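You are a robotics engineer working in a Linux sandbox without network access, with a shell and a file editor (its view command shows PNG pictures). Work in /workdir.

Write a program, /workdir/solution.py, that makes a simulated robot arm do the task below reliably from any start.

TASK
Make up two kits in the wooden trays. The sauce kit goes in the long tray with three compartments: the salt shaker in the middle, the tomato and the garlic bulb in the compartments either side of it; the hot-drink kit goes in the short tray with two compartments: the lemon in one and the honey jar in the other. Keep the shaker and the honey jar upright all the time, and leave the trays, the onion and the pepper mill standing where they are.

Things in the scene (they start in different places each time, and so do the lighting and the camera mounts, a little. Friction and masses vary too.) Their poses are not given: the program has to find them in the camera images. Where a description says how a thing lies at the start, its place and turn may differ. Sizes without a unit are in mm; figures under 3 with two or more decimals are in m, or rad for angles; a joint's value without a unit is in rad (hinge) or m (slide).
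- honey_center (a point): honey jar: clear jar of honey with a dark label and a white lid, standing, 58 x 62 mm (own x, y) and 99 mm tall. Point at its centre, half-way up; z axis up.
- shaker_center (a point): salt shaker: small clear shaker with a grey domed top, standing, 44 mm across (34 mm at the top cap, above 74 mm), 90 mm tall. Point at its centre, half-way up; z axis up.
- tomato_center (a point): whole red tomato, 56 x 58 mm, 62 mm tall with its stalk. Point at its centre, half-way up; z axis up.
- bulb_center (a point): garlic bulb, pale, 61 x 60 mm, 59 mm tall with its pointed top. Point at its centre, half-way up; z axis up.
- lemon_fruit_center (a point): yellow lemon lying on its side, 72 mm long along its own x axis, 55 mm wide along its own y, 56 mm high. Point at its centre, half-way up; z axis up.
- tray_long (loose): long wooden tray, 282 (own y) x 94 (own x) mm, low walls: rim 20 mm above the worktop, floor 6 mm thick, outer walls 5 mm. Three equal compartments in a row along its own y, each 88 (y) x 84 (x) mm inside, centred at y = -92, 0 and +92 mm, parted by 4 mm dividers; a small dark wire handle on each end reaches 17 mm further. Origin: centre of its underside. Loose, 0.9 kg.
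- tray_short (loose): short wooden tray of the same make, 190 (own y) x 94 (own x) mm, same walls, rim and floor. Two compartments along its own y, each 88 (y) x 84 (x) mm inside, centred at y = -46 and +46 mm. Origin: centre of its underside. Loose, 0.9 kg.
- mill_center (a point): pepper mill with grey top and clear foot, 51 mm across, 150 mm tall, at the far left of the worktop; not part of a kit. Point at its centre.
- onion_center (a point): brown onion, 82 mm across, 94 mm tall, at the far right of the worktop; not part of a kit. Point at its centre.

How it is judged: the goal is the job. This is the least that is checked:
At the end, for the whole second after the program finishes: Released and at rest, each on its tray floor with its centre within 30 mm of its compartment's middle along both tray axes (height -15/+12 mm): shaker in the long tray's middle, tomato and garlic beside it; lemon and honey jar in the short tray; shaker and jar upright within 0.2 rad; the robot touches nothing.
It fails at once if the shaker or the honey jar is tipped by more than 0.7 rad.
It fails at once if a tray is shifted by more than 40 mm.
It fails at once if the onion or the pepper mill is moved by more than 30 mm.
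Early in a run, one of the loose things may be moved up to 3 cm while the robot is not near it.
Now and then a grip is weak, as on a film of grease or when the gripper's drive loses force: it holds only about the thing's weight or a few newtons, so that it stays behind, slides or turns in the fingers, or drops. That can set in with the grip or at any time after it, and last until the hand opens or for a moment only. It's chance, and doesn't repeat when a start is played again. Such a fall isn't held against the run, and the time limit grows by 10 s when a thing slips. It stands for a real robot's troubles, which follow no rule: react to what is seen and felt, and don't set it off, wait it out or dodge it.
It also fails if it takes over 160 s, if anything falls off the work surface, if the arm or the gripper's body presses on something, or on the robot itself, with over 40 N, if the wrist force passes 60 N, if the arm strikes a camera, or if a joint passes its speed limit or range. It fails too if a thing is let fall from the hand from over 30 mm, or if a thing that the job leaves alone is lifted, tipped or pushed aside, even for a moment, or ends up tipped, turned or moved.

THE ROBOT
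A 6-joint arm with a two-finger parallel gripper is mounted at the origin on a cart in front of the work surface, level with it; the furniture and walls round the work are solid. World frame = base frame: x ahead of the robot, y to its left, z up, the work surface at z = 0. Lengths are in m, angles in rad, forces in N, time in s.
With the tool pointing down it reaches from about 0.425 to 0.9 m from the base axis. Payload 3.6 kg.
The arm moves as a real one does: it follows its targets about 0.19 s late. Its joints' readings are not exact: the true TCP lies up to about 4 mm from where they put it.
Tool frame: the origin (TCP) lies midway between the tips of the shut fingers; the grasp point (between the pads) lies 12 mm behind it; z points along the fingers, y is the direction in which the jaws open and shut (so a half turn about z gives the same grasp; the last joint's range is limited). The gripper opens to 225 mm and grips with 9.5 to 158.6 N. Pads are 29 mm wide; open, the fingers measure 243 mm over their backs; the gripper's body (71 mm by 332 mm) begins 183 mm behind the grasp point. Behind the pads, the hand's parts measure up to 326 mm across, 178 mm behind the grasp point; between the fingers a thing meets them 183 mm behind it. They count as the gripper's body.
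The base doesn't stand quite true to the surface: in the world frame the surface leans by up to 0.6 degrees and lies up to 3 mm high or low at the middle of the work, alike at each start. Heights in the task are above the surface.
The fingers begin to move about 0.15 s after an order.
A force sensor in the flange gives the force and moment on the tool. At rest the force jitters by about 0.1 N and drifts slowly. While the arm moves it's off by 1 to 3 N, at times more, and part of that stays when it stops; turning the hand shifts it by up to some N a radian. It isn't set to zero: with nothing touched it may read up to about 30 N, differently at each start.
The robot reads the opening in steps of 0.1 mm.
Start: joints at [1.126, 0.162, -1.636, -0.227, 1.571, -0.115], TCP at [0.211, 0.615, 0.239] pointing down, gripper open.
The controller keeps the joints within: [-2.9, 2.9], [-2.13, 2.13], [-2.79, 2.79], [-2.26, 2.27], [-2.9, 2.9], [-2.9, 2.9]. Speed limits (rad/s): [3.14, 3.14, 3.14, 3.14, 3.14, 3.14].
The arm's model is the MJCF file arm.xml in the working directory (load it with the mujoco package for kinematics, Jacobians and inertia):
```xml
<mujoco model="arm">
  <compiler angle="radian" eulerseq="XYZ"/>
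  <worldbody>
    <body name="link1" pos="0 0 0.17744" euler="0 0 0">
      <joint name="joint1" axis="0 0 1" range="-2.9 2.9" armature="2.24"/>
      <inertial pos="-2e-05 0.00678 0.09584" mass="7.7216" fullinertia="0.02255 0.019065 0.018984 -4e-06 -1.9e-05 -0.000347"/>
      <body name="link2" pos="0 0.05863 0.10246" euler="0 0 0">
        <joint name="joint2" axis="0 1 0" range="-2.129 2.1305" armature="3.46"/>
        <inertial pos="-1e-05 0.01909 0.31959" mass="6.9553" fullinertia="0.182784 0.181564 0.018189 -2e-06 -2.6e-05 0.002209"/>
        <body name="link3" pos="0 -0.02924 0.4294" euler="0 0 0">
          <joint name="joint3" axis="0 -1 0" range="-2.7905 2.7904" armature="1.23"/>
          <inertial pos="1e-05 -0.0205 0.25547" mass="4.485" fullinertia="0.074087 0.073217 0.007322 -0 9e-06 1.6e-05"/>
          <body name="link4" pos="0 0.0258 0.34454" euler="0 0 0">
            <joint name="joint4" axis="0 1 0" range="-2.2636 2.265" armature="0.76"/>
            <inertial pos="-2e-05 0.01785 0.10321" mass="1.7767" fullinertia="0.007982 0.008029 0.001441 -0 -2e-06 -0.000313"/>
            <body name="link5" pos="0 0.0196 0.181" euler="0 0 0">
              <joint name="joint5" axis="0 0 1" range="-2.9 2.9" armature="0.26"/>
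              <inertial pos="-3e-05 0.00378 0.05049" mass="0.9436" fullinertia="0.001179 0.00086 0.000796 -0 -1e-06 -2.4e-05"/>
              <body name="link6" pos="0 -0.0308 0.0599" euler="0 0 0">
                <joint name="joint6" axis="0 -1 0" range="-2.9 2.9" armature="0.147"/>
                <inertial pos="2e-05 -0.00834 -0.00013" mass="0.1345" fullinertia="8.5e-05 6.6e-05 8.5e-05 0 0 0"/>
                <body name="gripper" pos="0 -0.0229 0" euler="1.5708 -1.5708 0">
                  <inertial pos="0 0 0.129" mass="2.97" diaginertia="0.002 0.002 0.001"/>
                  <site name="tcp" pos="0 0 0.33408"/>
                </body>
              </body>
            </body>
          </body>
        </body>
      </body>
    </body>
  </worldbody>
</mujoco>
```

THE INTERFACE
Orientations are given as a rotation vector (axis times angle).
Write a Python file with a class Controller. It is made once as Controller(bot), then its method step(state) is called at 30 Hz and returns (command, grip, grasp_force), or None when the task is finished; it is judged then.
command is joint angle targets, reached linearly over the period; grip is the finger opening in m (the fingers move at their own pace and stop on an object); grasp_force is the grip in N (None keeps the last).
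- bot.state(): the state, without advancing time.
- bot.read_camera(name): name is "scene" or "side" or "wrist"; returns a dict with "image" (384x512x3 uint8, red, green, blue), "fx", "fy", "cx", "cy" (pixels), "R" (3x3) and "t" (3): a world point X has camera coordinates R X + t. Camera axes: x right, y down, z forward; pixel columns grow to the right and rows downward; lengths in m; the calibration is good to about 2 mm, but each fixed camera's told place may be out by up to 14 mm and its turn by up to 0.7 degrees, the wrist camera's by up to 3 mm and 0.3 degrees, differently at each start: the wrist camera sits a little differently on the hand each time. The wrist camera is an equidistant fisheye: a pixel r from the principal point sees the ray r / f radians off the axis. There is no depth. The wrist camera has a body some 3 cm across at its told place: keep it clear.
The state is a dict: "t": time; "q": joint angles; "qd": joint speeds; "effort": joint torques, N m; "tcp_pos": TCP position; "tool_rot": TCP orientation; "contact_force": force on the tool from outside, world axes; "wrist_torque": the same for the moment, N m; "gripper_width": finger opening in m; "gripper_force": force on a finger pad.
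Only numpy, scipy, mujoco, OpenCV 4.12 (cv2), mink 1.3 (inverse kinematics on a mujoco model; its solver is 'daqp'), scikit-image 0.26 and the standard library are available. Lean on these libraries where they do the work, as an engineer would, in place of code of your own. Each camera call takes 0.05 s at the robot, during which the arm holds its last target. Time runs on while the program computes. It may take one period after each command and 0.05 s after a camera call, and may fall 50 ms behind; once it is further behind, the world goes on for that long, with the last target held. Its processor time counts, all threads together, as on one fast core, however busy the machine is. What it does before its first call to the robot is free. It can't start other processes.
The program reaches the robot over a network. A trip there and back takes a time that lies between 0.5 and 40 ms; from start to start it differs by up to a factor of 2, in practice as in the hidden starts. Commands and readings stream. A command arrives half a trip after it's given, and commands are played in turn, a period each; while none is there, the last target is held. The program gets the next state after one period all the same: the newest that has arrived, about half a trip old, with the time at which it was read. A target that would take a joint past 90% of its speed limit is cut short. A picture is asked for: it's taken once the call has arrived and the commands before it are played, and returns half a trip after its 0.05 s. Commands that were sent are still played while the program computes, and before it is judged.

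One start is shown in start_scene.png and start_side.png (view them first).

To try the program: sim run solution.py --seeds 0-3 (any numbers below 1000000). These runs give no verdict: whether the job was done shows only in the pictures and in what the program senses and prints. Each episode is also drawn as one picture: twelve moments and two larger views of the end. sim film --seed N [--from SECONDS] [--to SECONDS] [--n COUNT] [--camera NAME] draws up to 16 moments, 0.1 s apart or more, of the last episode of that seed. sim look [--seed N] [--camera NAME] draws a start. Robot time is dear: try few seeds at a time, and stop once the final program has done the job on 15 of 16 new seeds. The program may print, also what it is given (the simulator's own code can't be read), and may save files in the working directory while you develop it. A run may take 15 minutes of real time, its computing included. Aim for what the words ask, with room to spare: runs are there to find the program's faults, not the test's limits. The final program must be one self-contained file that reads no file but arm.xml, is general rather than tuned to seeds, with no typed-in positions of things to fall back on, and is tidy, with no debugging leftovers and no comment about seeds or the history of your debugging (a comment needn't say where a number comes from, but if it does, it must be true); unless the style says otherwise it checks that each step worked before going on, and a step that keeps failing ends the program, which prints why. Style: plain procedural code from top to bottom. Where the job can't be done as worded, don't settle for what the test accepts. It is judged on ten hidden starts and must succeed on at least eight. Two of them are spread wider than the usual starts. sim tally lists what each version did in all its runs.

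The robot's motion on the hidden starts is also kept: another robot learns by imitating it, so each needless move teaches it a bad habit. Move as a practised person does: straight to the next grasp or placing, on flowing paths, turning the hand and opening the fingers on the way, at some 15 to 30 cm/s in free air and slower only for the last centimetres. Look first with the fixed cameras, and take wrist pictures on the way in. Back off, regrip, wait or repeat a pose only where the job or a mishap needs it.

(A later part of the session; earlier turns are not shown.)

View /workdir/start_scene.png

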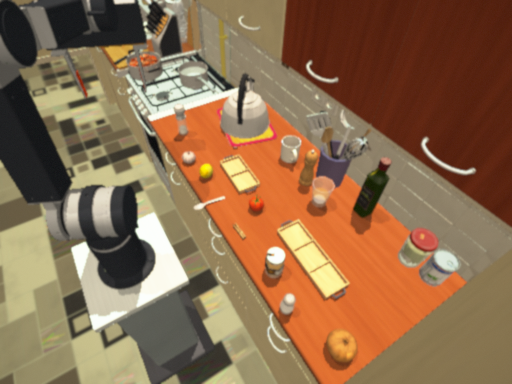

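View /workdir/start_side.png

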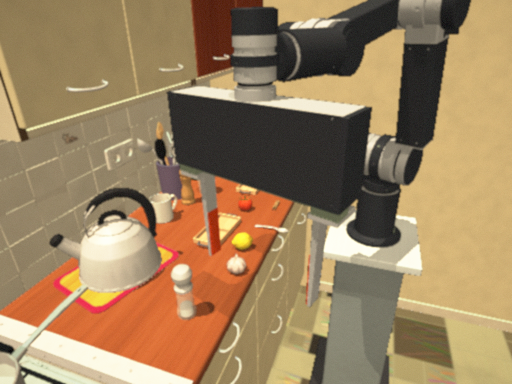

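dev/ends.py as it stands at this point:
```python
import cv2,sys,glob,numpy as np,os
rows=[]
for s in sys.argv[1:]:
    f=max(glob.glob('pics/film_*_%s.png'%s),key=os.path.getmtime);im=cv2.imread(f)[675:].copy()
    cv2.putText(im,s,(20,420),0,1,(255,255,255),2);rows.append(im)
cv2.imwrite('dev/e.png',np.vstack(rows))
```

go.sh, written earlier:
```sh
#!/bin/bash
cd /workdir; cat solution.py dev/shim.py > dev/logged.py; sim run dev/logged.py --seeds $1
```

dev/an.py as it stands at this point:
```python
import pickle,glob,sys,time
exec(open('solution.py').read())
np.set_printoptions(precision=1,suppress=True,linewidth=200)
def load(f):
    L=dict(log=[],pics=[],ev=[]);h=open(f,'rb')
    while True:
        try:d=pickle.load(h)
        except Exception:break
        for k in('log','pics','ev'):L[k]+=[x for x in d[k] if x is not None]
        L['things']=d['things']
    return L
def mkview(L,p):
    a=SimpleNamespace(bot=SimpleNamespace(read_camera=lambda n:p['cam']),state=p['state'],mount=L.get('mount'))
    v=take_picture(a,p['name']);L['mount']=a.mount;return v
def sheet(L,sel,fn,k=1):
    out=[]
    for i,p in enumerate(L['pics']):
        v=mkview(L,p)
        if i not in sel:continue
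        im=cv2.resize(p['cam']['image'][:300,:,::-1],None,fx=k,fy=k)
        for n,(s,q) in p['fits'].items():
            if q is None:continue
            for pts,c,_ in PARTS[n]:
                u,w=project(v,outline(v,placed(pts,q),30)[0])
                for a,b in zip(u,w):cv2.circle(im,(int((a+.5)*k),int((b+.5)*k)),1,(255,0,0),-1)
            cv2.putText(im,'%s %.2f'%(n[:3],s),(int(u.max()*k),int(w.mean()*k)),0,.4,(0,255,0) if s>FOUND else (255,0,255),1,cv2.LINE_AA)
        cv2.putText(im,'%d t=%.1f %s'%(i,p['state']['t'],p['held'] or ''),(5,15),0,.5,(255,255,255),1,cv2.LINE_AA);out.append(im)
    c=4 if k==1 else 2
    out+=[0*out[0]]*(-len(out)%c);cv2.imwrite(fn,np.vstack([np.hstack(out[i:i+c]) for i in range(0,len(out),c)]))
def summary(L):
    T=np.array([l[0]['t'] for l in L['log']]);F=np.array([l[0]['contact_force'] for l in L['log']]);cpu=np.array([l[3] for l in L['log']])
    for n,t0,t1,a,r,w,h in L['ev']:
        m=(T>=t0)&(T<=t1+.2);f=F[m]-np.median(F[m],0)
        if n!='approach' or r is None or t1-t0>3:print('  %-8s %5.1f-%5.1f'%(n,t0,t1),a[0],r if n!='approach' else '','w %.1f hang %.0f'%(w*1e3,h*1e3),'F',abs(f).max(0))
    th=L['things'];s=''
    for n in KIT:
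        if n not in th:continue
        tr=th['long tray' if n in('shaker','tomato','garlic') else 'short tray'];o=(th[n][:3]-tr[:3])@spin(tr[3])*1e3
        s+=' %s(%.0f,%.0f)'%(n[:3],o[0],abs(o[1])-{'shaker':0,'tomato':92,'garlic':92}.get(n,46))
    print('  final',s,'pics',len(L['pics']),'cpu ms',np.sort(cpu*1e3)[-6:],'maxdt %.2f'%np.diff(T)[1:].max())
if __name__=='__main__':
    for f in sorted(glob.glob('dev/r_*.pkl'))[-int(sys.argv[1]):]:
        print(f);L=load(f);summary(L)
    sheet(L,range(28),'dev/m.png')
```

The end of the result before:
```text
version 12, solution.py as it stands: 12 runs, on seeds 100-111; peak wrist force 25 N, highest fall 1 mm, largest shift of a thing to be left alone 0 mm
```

```bash
cd /workdir && sim film --seed 110 --from 2 --to 14 --n 16 --camera side; sim film --seed 110 --from 14 --to 29.5 --n 16 --camera wrist; ls -t pics | head -3
```

```text
picture: /workdir/pics/part_1_110.png
picture: /workdir/pics/part_2_110.png
part_2_110.png
part_1_110.png
film_74_111.png
```

View /workdir/pics/part_1_110.png

View /workdir/pics/part_2_110.png

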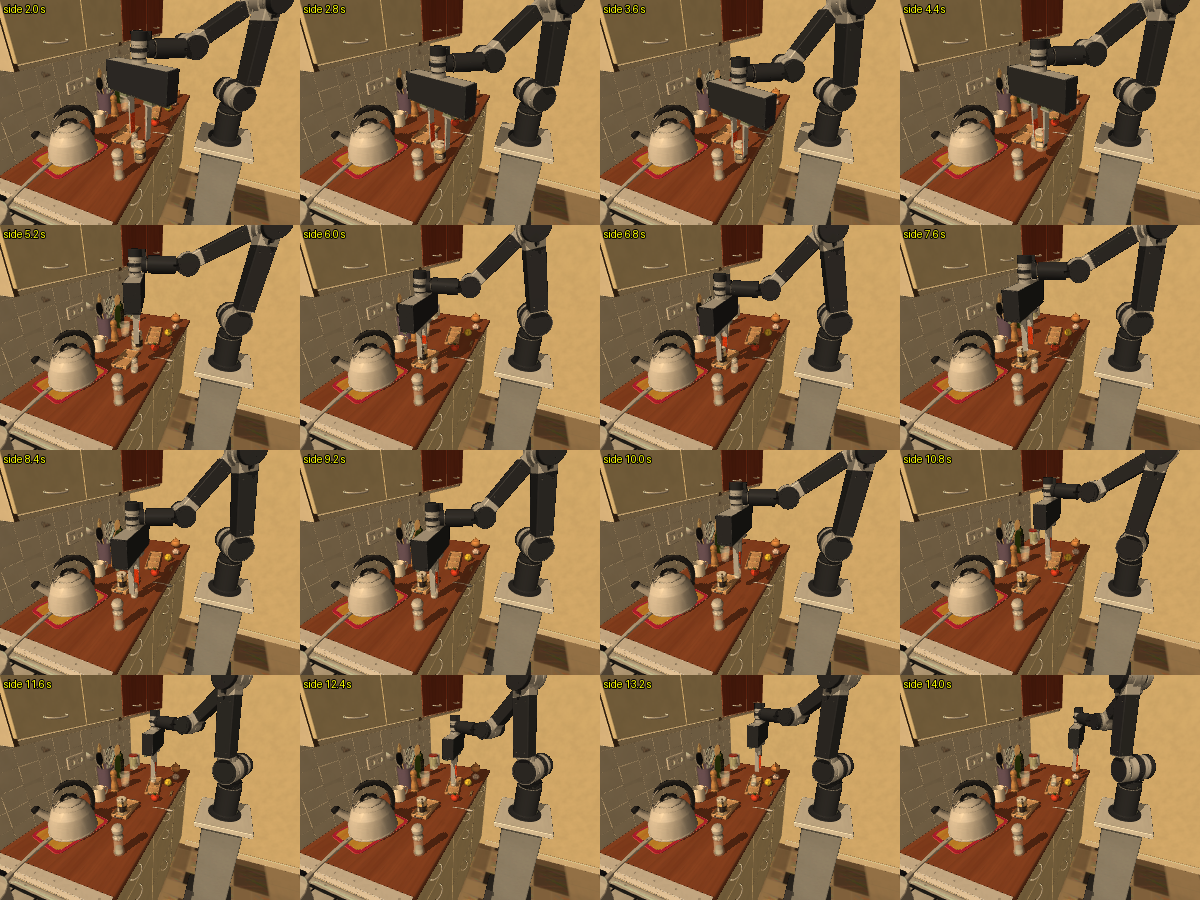

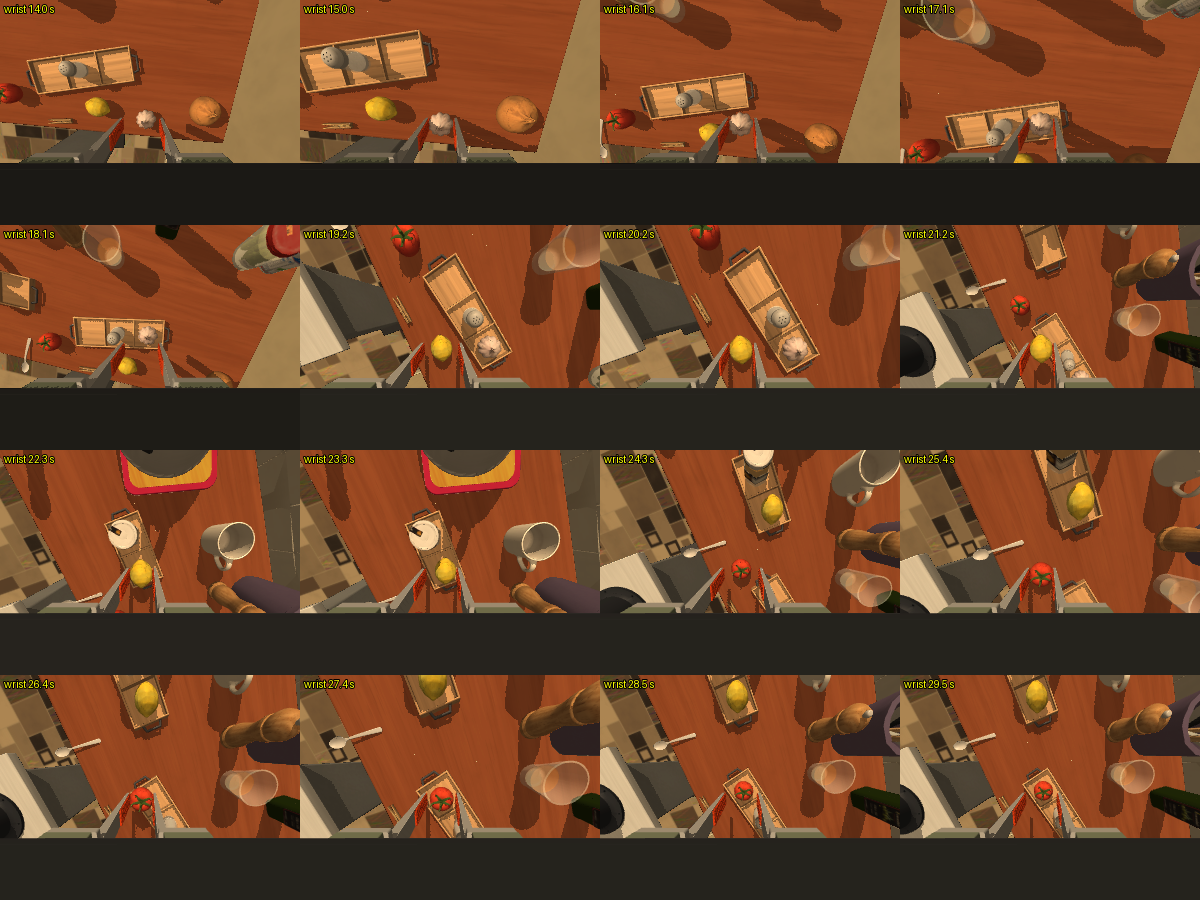

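```bash
cd /workdir && sim film --seed 110 --from 2.2 --to 7.4 --n 16 --camera wrist; sim film --seed 110 --from 7.6 --to 13 --n 16 --camera wrist; dev/go.sh 110; python dev/an.py 1; python dev/clear.py 1
```

```text
picture: /workdir/pics/part_3_110.png
picture: /workdir/pics/part_4_110.png
seed 110: ran (30.57 s, 0.28 s of it while the program computed)
  peaks (forces smoothed over 0.04 s; joint_speed as a share of its limit): {'wrist_N': 8.85, 'joint_speed': 0.45}
  printed:
    /workdir/dev/r_221983527_3b3c.pkl
    The grip on the garlic is weak.
    Both kits are made up.
seed 110 drawn, picture: /workdir/pics/film_75_110.png
1 run
dev/r_221983527_3b3c.pkl
  pick       2.2-  4.1 honey jar True w 55.6 hang 45 F [3.5 2.8 8.5]
  place      4.1-  6.5 ('short tray', 0.046) True w 58.6 hang 0 F [3.4 3.8 4.2]
  pick       7.7-  9.4 shaker True w 36.3 hang 45 F [2.4 1.7 5.5]
  place      9.4- 12.3 ('long tray', 0.0) True w 39.3 hang 0 F [2.  3.3 2.9]
  pick      13.9- 16.4 garlic True w 56.3 hang 18 F [2.4 3.3 7.5]
  place     16.4- 18.0 ('long tray', -0.092) True w 59.3 hang 0 F [3.2 2.2 3.3]
  pick      19.6- 21.1 lemon True w 53.6 hang 20 F [2.4 3.7 8.1]
  place     21.1- 23.8 ('short tray', -0.046) True w 56.5 hang 0 F [2.1 2.8 3.4]
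  pick      25.1- 26.6 tomato True w 51.7 hang 19 F [4.3 2.8 8.2]
  place     26.6- 28.2 ('long tray', 0.092) True w 54.7 hang 0 F [2.2 3.2 2.7]
  final  hon(1,0) sha(1,0) gar(0,-2) tom(-1,-0) lem(-1,1) pics 26 cpu ms [ 136.8  137.7  150.4  151.2  153.9 1929.5] maxdt 0.09
221983527_3b3c  hon 3/15 [2] sha 1/16 [2] gar 5/14 [3] lem 5/13 [1] tom 5/15 [2] 
      [(5, 'fing', 'long ', 20.3), (9, 'fing', 'short', 23.8), (15, 'fing', 'shake', 18.9), (20, 'garl', 'long ', 17.3), (21, 'toma', 'long ', 26.9), (24, 'hone', 'shake', 4.8)]
```

View /workdir/pics/part_3_110.png

View /workdir/pics/part_4_110.png

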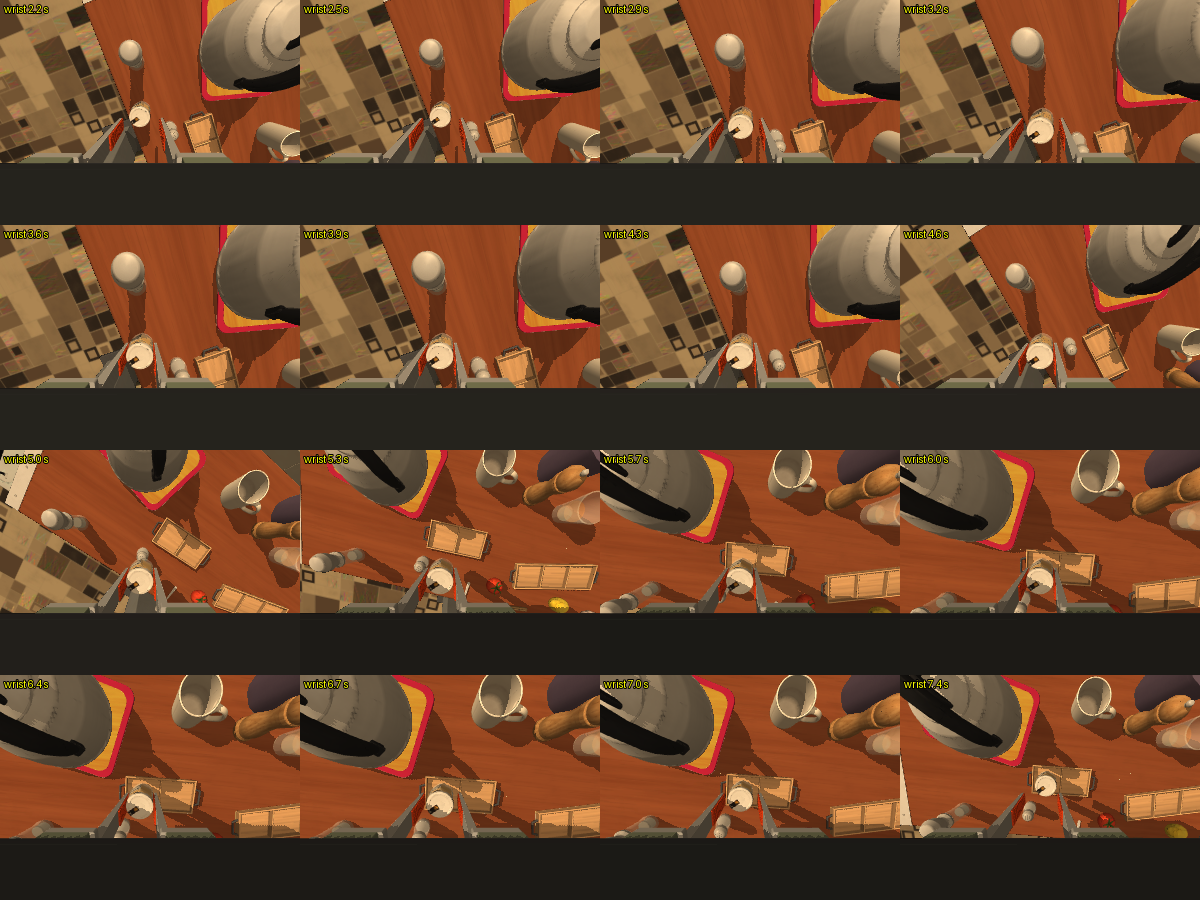

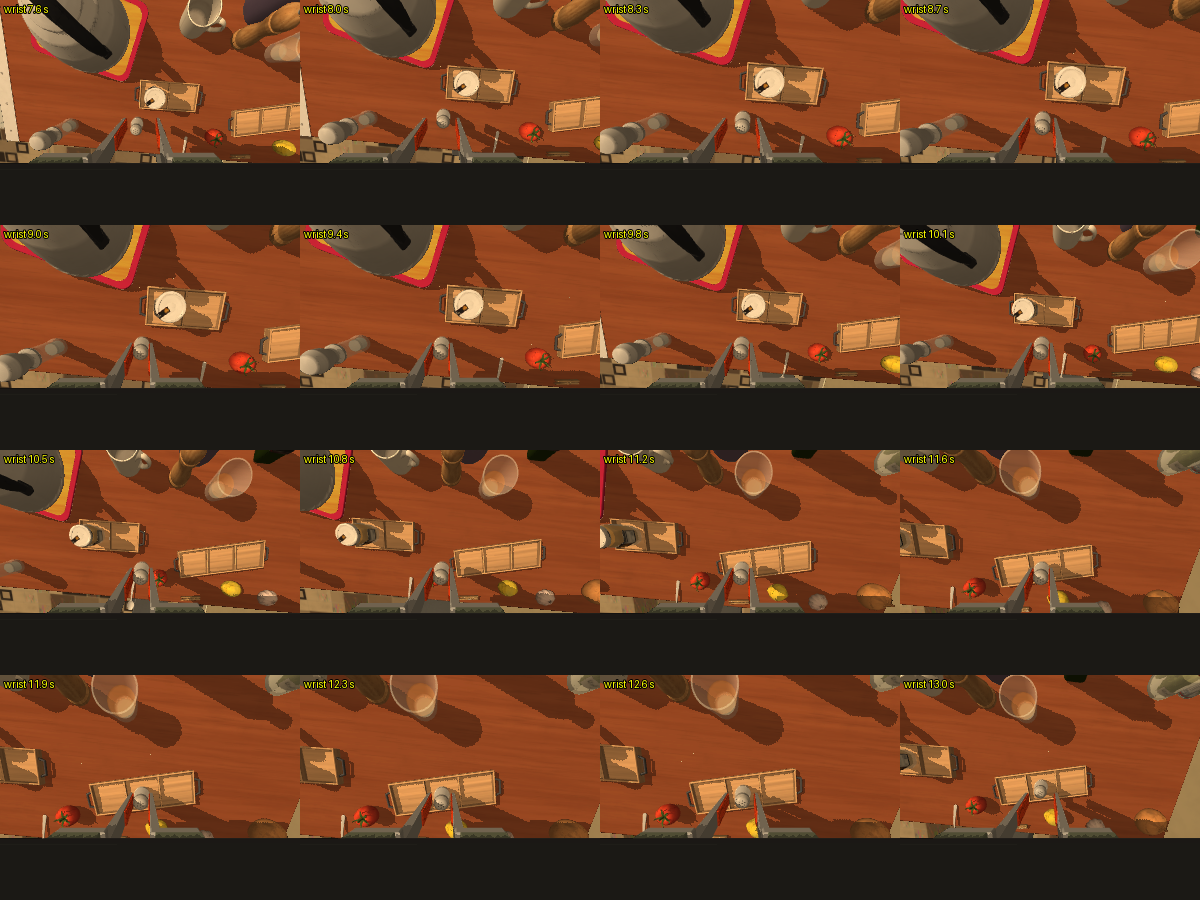

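```bash
cd /workdir && cat > dev/cab.py <<'E'
import sys
exec(open('dev/an.py').read().split("if __name__")[0])
for f in sorted(glob.glob('dev/r_*.pkl'))[-int(sys.argv[1]):]:
    L=load(f);m=dict(cab=(1,),wrist=(1,),kettle=(1,),wall=(1,))
    for l in L['log']:
        s=l[0];p=s['tcp_pos'];R=Rotation.from_rotvec(s['tool_rot']).as_matrix();t=round(s['t'],1)
        B=np.vstack([BODY,box((.081,.111),(.005,.035),(-.308,))])@R.T+p
        m['wall']=min(m['wall'],(B[:,1].min()+.637,t));m['cab']=min(m['cab'],(np.maximum(.62-B[:,0],.475+surface(B[:,1])-B[:,2]).min(),t,*p))
        E=np.linspace(B[:8],B[[7,6,5,4,3,2,1,0]],7).reshape(-1,3)
        m['kettle']=min(m['kettle'],(np.maximum(np.hypot(E[:,0]-.72,E[:,1]-.46)-.09,E[:,2]-.26).min(),t))
        top=p-.435*R[:,2];m['wrist']=min(m['wrist'],(max(.585-top[0]-.038,.475-top[2]),t,*p))
    print(f[-9:],{k:[round(float(x),3) for x in v] for k,v in m.items()})
E
python dev/cab.py 15
```

```text
10515.pkl {'cab': [0.021, 2.3, 0.48, 0.363, 0.14], 'wrist': [0.012, 23.0, 0.552, -0.147, 0.04], 'kettle': [0.08, 6.0], 'wall': [0.092, 15.2]}
17012.pkl {'cab': [0.021, 6.7, 0.485, 0.315, 0.139], 'wrist': [0.019, 26.5, 0.531, 0.282, 0.044], 'kettle': [0.077, 26.5], 'wall': [0.068, 14.4]}
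54817.pkl {'cab': [0.015, 26.9, 0.44, 0.009, 0.148], 'wrist': [0.012, 5.5, 0.544, 0.279, 0.042], 'kettle': [0.01, 5.5], 'wall': [0.038, 18.4]}
79667.pkl {'cab': [0.018, 11.6, 0.513, 0.101, 0.142], 'wrist': [0.012, 15.5, 0.546, -0.204, 0.071], 'kettle': [0.029, 6.0], 'wall': [0.299, 20.9]}
79939.pkl {'cab': [0.015, 10.2, 0.508, 0.141, 0.147], 'wrist': [0.014, 6.9, 0.536, 0.154, 0.095], 'kettle': [0.08, 11.8], 'wall': [0.025, 25.2]}
23853.pkl {'cab': [0.02, 5.3, 0.434, 0.141, 0.141], 'wrist': [0.011, 22.9, 0.557, 0.175, 0.054], 'kettle': [0.09, 23.7], 'wall': [0.179, 9.5]}
57756.pkl {'cab': [0.024, 26.8, 0.505, -0.233, 0.146], 'wrist': [0.014, 10.5, 0.54, -0.235, 0.043], 'kettle': [0.099, 4.8], 'wall': [0.049, 16.7]}
58976.pkl {'cab': [0.019, 19.5, 0.516, -0.264, 0.15], 'wrist': [0.012, 25.2, 0.567, 0.095, 0.102], 'kettle': [0.054, 4.9], 'wall': [0.078, 17.5]}
_60db.pkl {'cab': [0.017, 7.0, 0.504, 0.233, 0.144], 'wrist': [0.012, 22.7, 0.543, -0.211, 0.115], 'kettle': [0.03, 8.7], 'wall': [0.083, 17.5]}
_666d.pkl {'cab': [0.016, 25.6, 0.51, -0.291, 0.154], 'wrist': [0.01, 34.1, 0.546, -0.002, 0.139], 'kettle': [0.037, 35.4], 'wall': [0.023, 22.6]}
_50df.pkl {'cab': [0.016, 14.5, 0.49, -0.142, 0.146], 'wrist': [0.013, 10.2, 0.543, -0.154, 0.047], 'kettle': [0.088, 3.6], 'wall': [0.087, 23.1]}
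_9d07.pkl {'cab': [0.024, 19.9, 0.507, -0.03, 0.146], 'wrist': [0.012, 16.7, 0.549, -0.154, 0.082], 'kettle': [0.092, 3.6], 'wall': [0.212, 18.5]}
_c259.pkl {'cab': [0.021, 24.8, 0.488, -0.035, 0.148], 'wrist': [0.011, 20.5, 0.546, -0.246, 0.088], 'kettle': [0.065, 5.7], 'wall': [0.033, 21.7]}
_1d34.pkl {'cab': [0.015, 11.0, 0.477, 0.185, 0.146], 'wrist': [0.012, 17.2, 0.55, -0.119, 0.053], 'kettle': [0.049, 3.3], 'wall': [0.229, 24.9]}
_3b3c.pkl {'cab': [0.024, 5.4, 0.479, 0.21, 0.148], 'wrist': [0.012, 23.3, 0.554, 0.141, 0.046], 'kettle': [0.078, 6.6], 'wall': [0.093, 14.5]}
```

```bash
cd /workdir && md5sum solution.py && sim run solution.py --seeds 112-115; python dev/ends.py 112 113 114 115; sim tally | tail -3
```

```text
99cd4e741f9581364d3482f4671de73a  solution.py
seed 112: ran (33.12 s, 0.36 s of it while the program computed)
  peaks (forces smoothed over 0.04 s; joint_speed as a share of its limit): {'wrist_N': 7.11, 'joint_speed': 0.39}
  printed:
    The grip on the tomato is weak.
    The lemon slipped out of the fingers.
    Both kits are made up.
seed 113: ran (31.01 s, 0.4 s of it while the program computed)
  peaks (forces smoothed over 0.04 s; joint_speed as a share of its limit): {'wrist_N': 7.18, 'joint_speed': 0.54}
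  printed:
    Both kits are made up.
seed 114: ran (31.92 s, 0.42 s of it while the program computed)
  peaks (forces smoothed over 0.04 s; joint_speed as a share of its limit): {'wrist_N': 7.78, 'joint_speed': 0.37}
  printed:
    Both kits are made up.
seed 115: ran (27.47 s, 0.48 s of it while the program computed)
  peaks (forces smoothed over 0.04 s; joint_speed as a share of its limit): {'wrist_N': 8.69, 'joint_speed': 0.27}
  printed:
    Both kits are made up.
seed 112 drawn, picture: /workdir/pics/film_79_112.png
seed 113 drawn, picture: /workdir/pics/film_79_113.png
seed 114 drawn, picture: /workdir/pics/film_79_114.png
seed 115 drawn, picture: /workdir/pics/film_79_115.png
4 run
version 11, dev/logged.py: 4 runs, on seeds 30-33; peak wrist force 9 N, highest fall 2 mm, largest shift of a thing to be left alone 0 mm
version 12, solution.py as it stands: 16 runs, on seeds 100-115; peak wrist force 25 N, highest fall 1 mm, largest shift of a thing to be left alone 0 mm
version 13, dev/logged.py: 1 runs, on seeds 110; peak wrist force 9 N, highest fall 0 mm, largest shift of a thing to be left alone 0 mm
```

View /workdir/dev/e.png

```bash
cd /workdir && python - <<'E'
import cv2,glob,numpy as np
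T=[]
for s in range(100,116):
    f=sorted(glob.glob('pics/film_*_%d.png'%s))[0];im=cv2.imread(f)[675:,600:][160:310,200:380]
    im=cv2.resize(im,None,fx=2.3,fy=2.3,interpolation=cv2.INTER_CUBIC);cv2.putText(im,str(s),(5,25),0,.8,(255,255,255),2);T.append(im)
cv2.imwrite('dev/z.png',np.vstack([np.hstack(T[i:i+4]) for i in range(0,16,4)]))
E
```

View /workdir/dev/z.png

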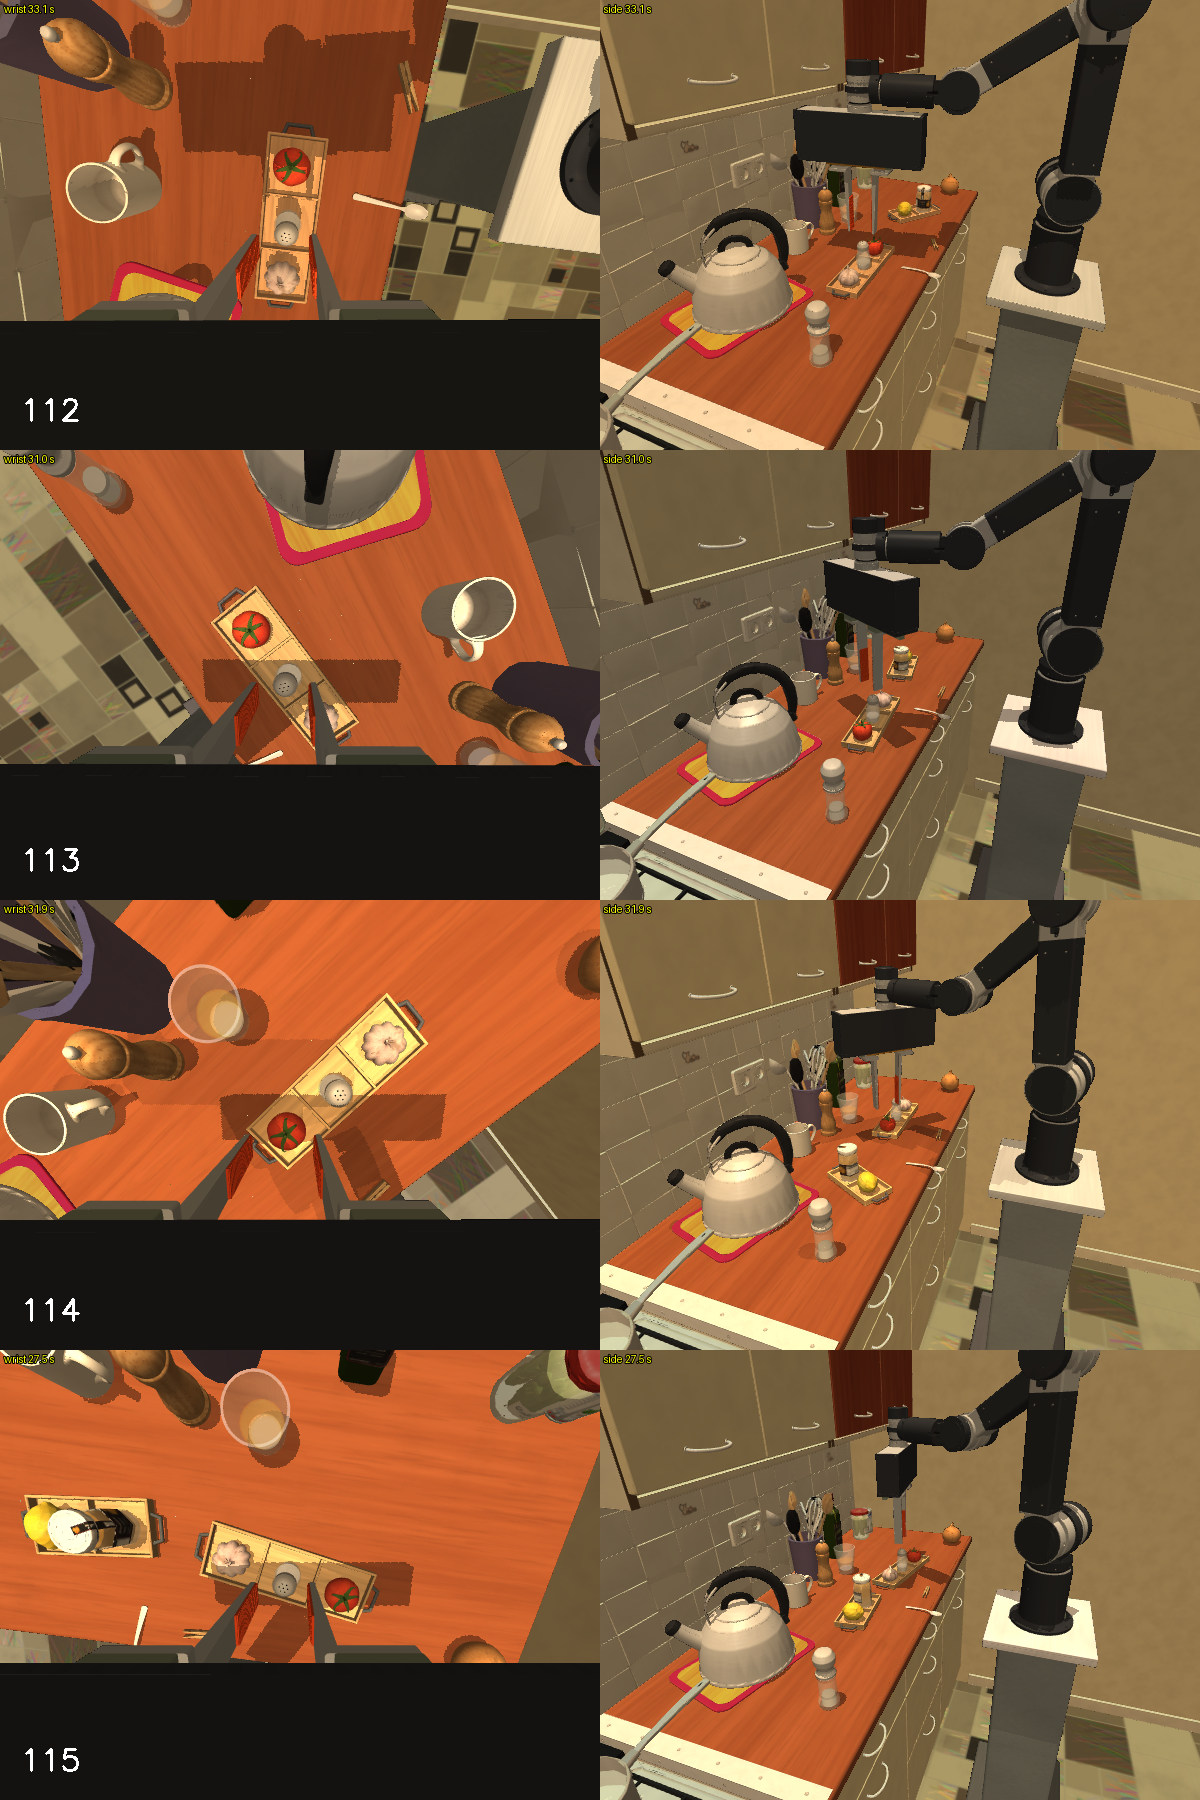

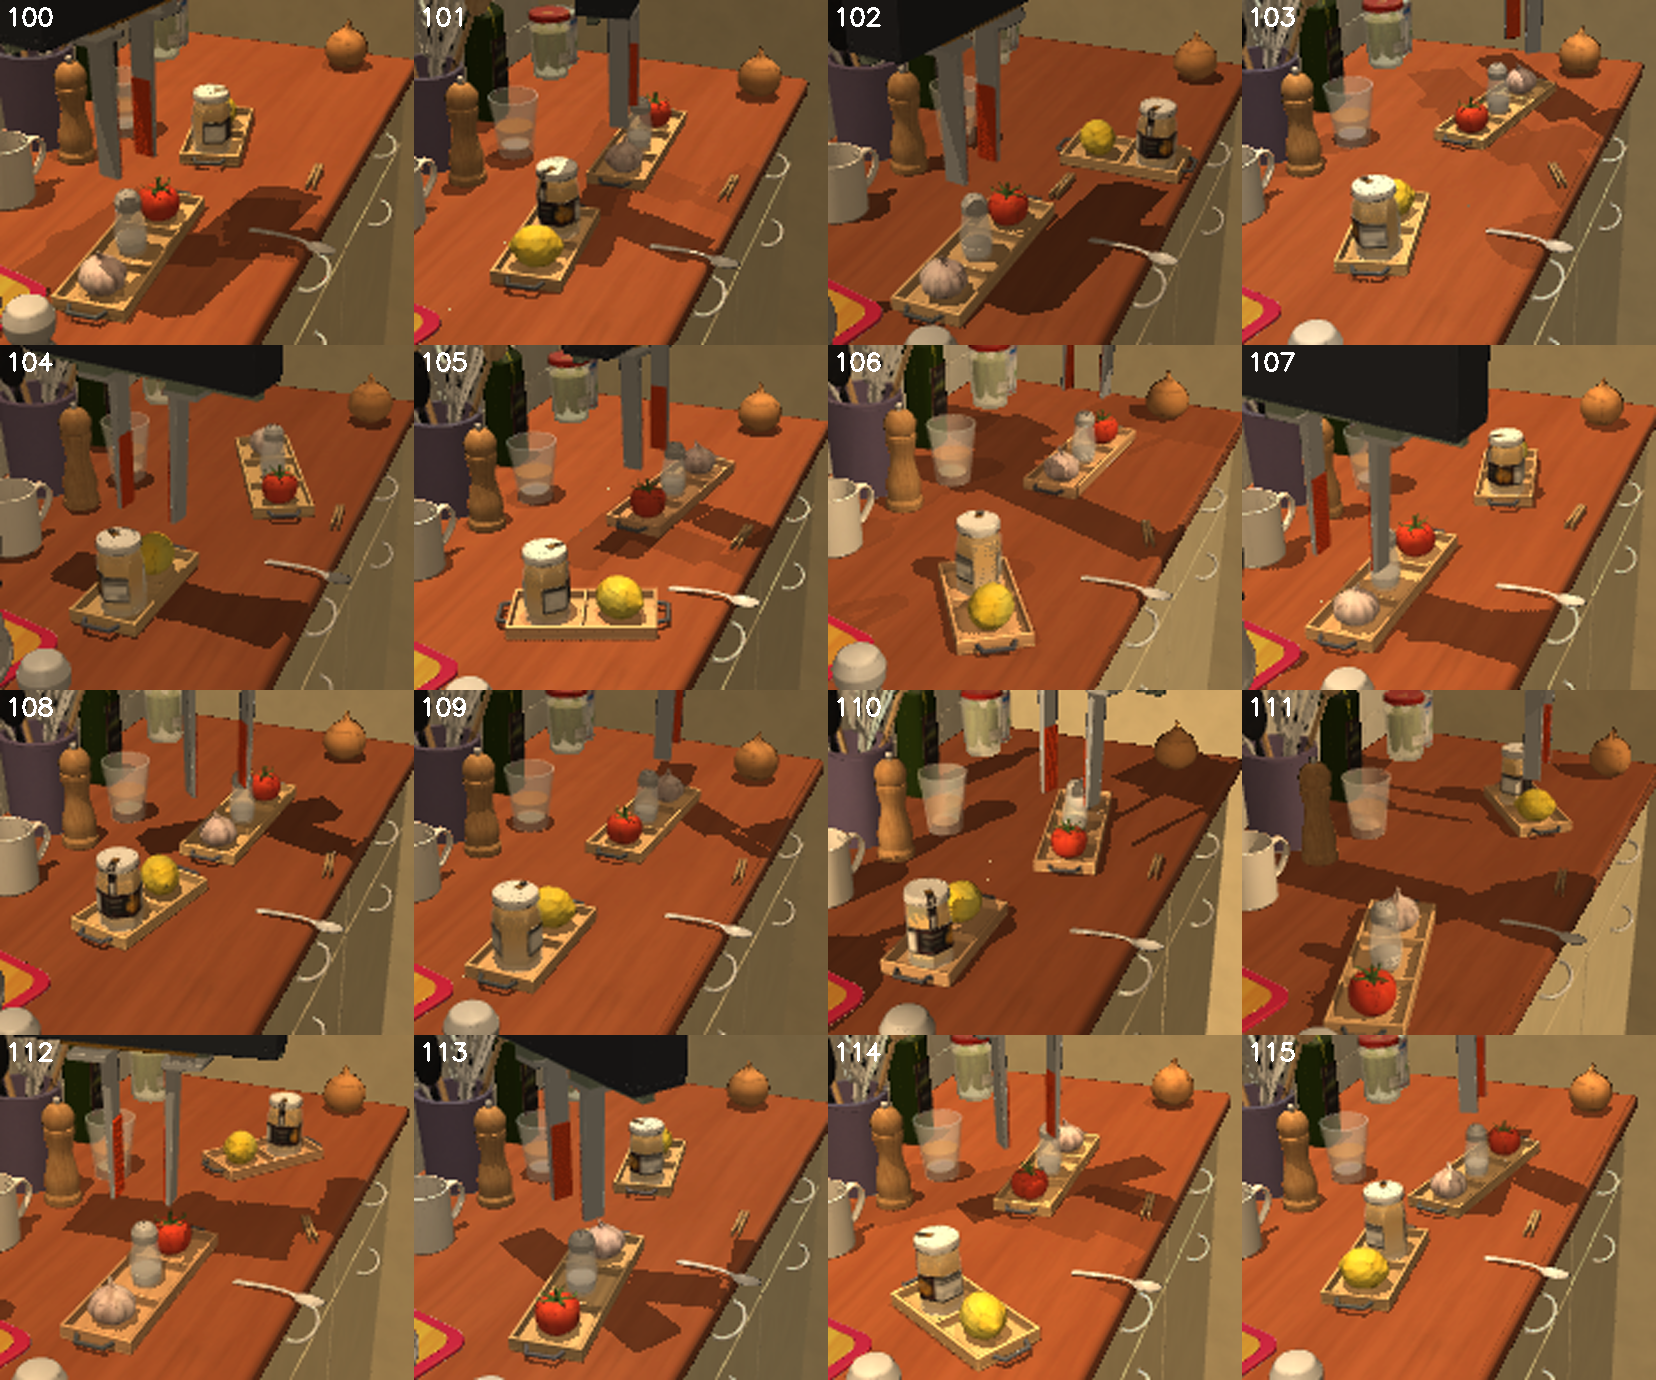

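```bash
cd /workdir && sim film --seed 107 --from 31.5 --to 31.9 --n 1 --camera scene; cp $(ls -t pics/part_*_107.png | head -1) dev/p.png; grep -n -i "seed\|debug\|open(" solution.py
```

View /workdir/dev/p.png

```text
picture: /workdir/pics/part_5_107.png
```

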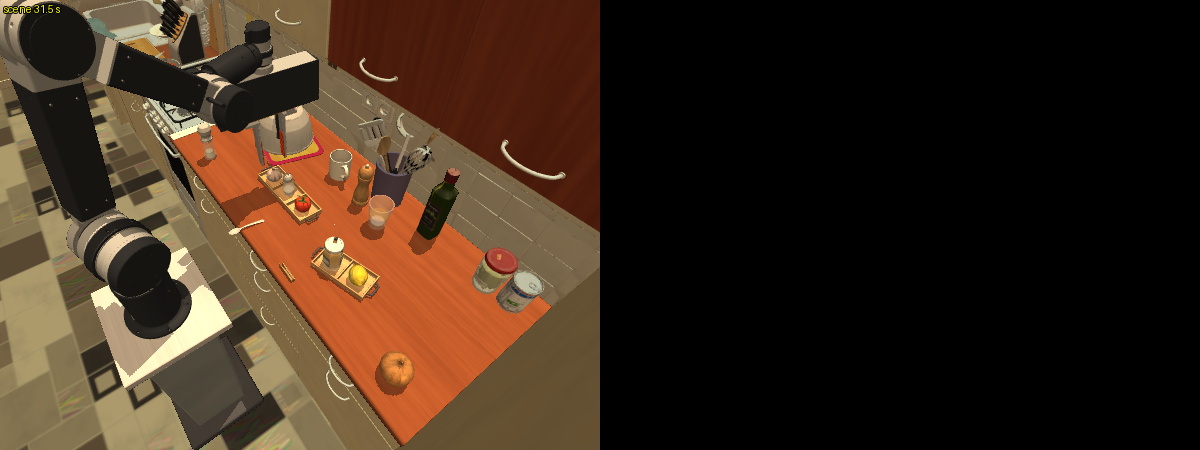

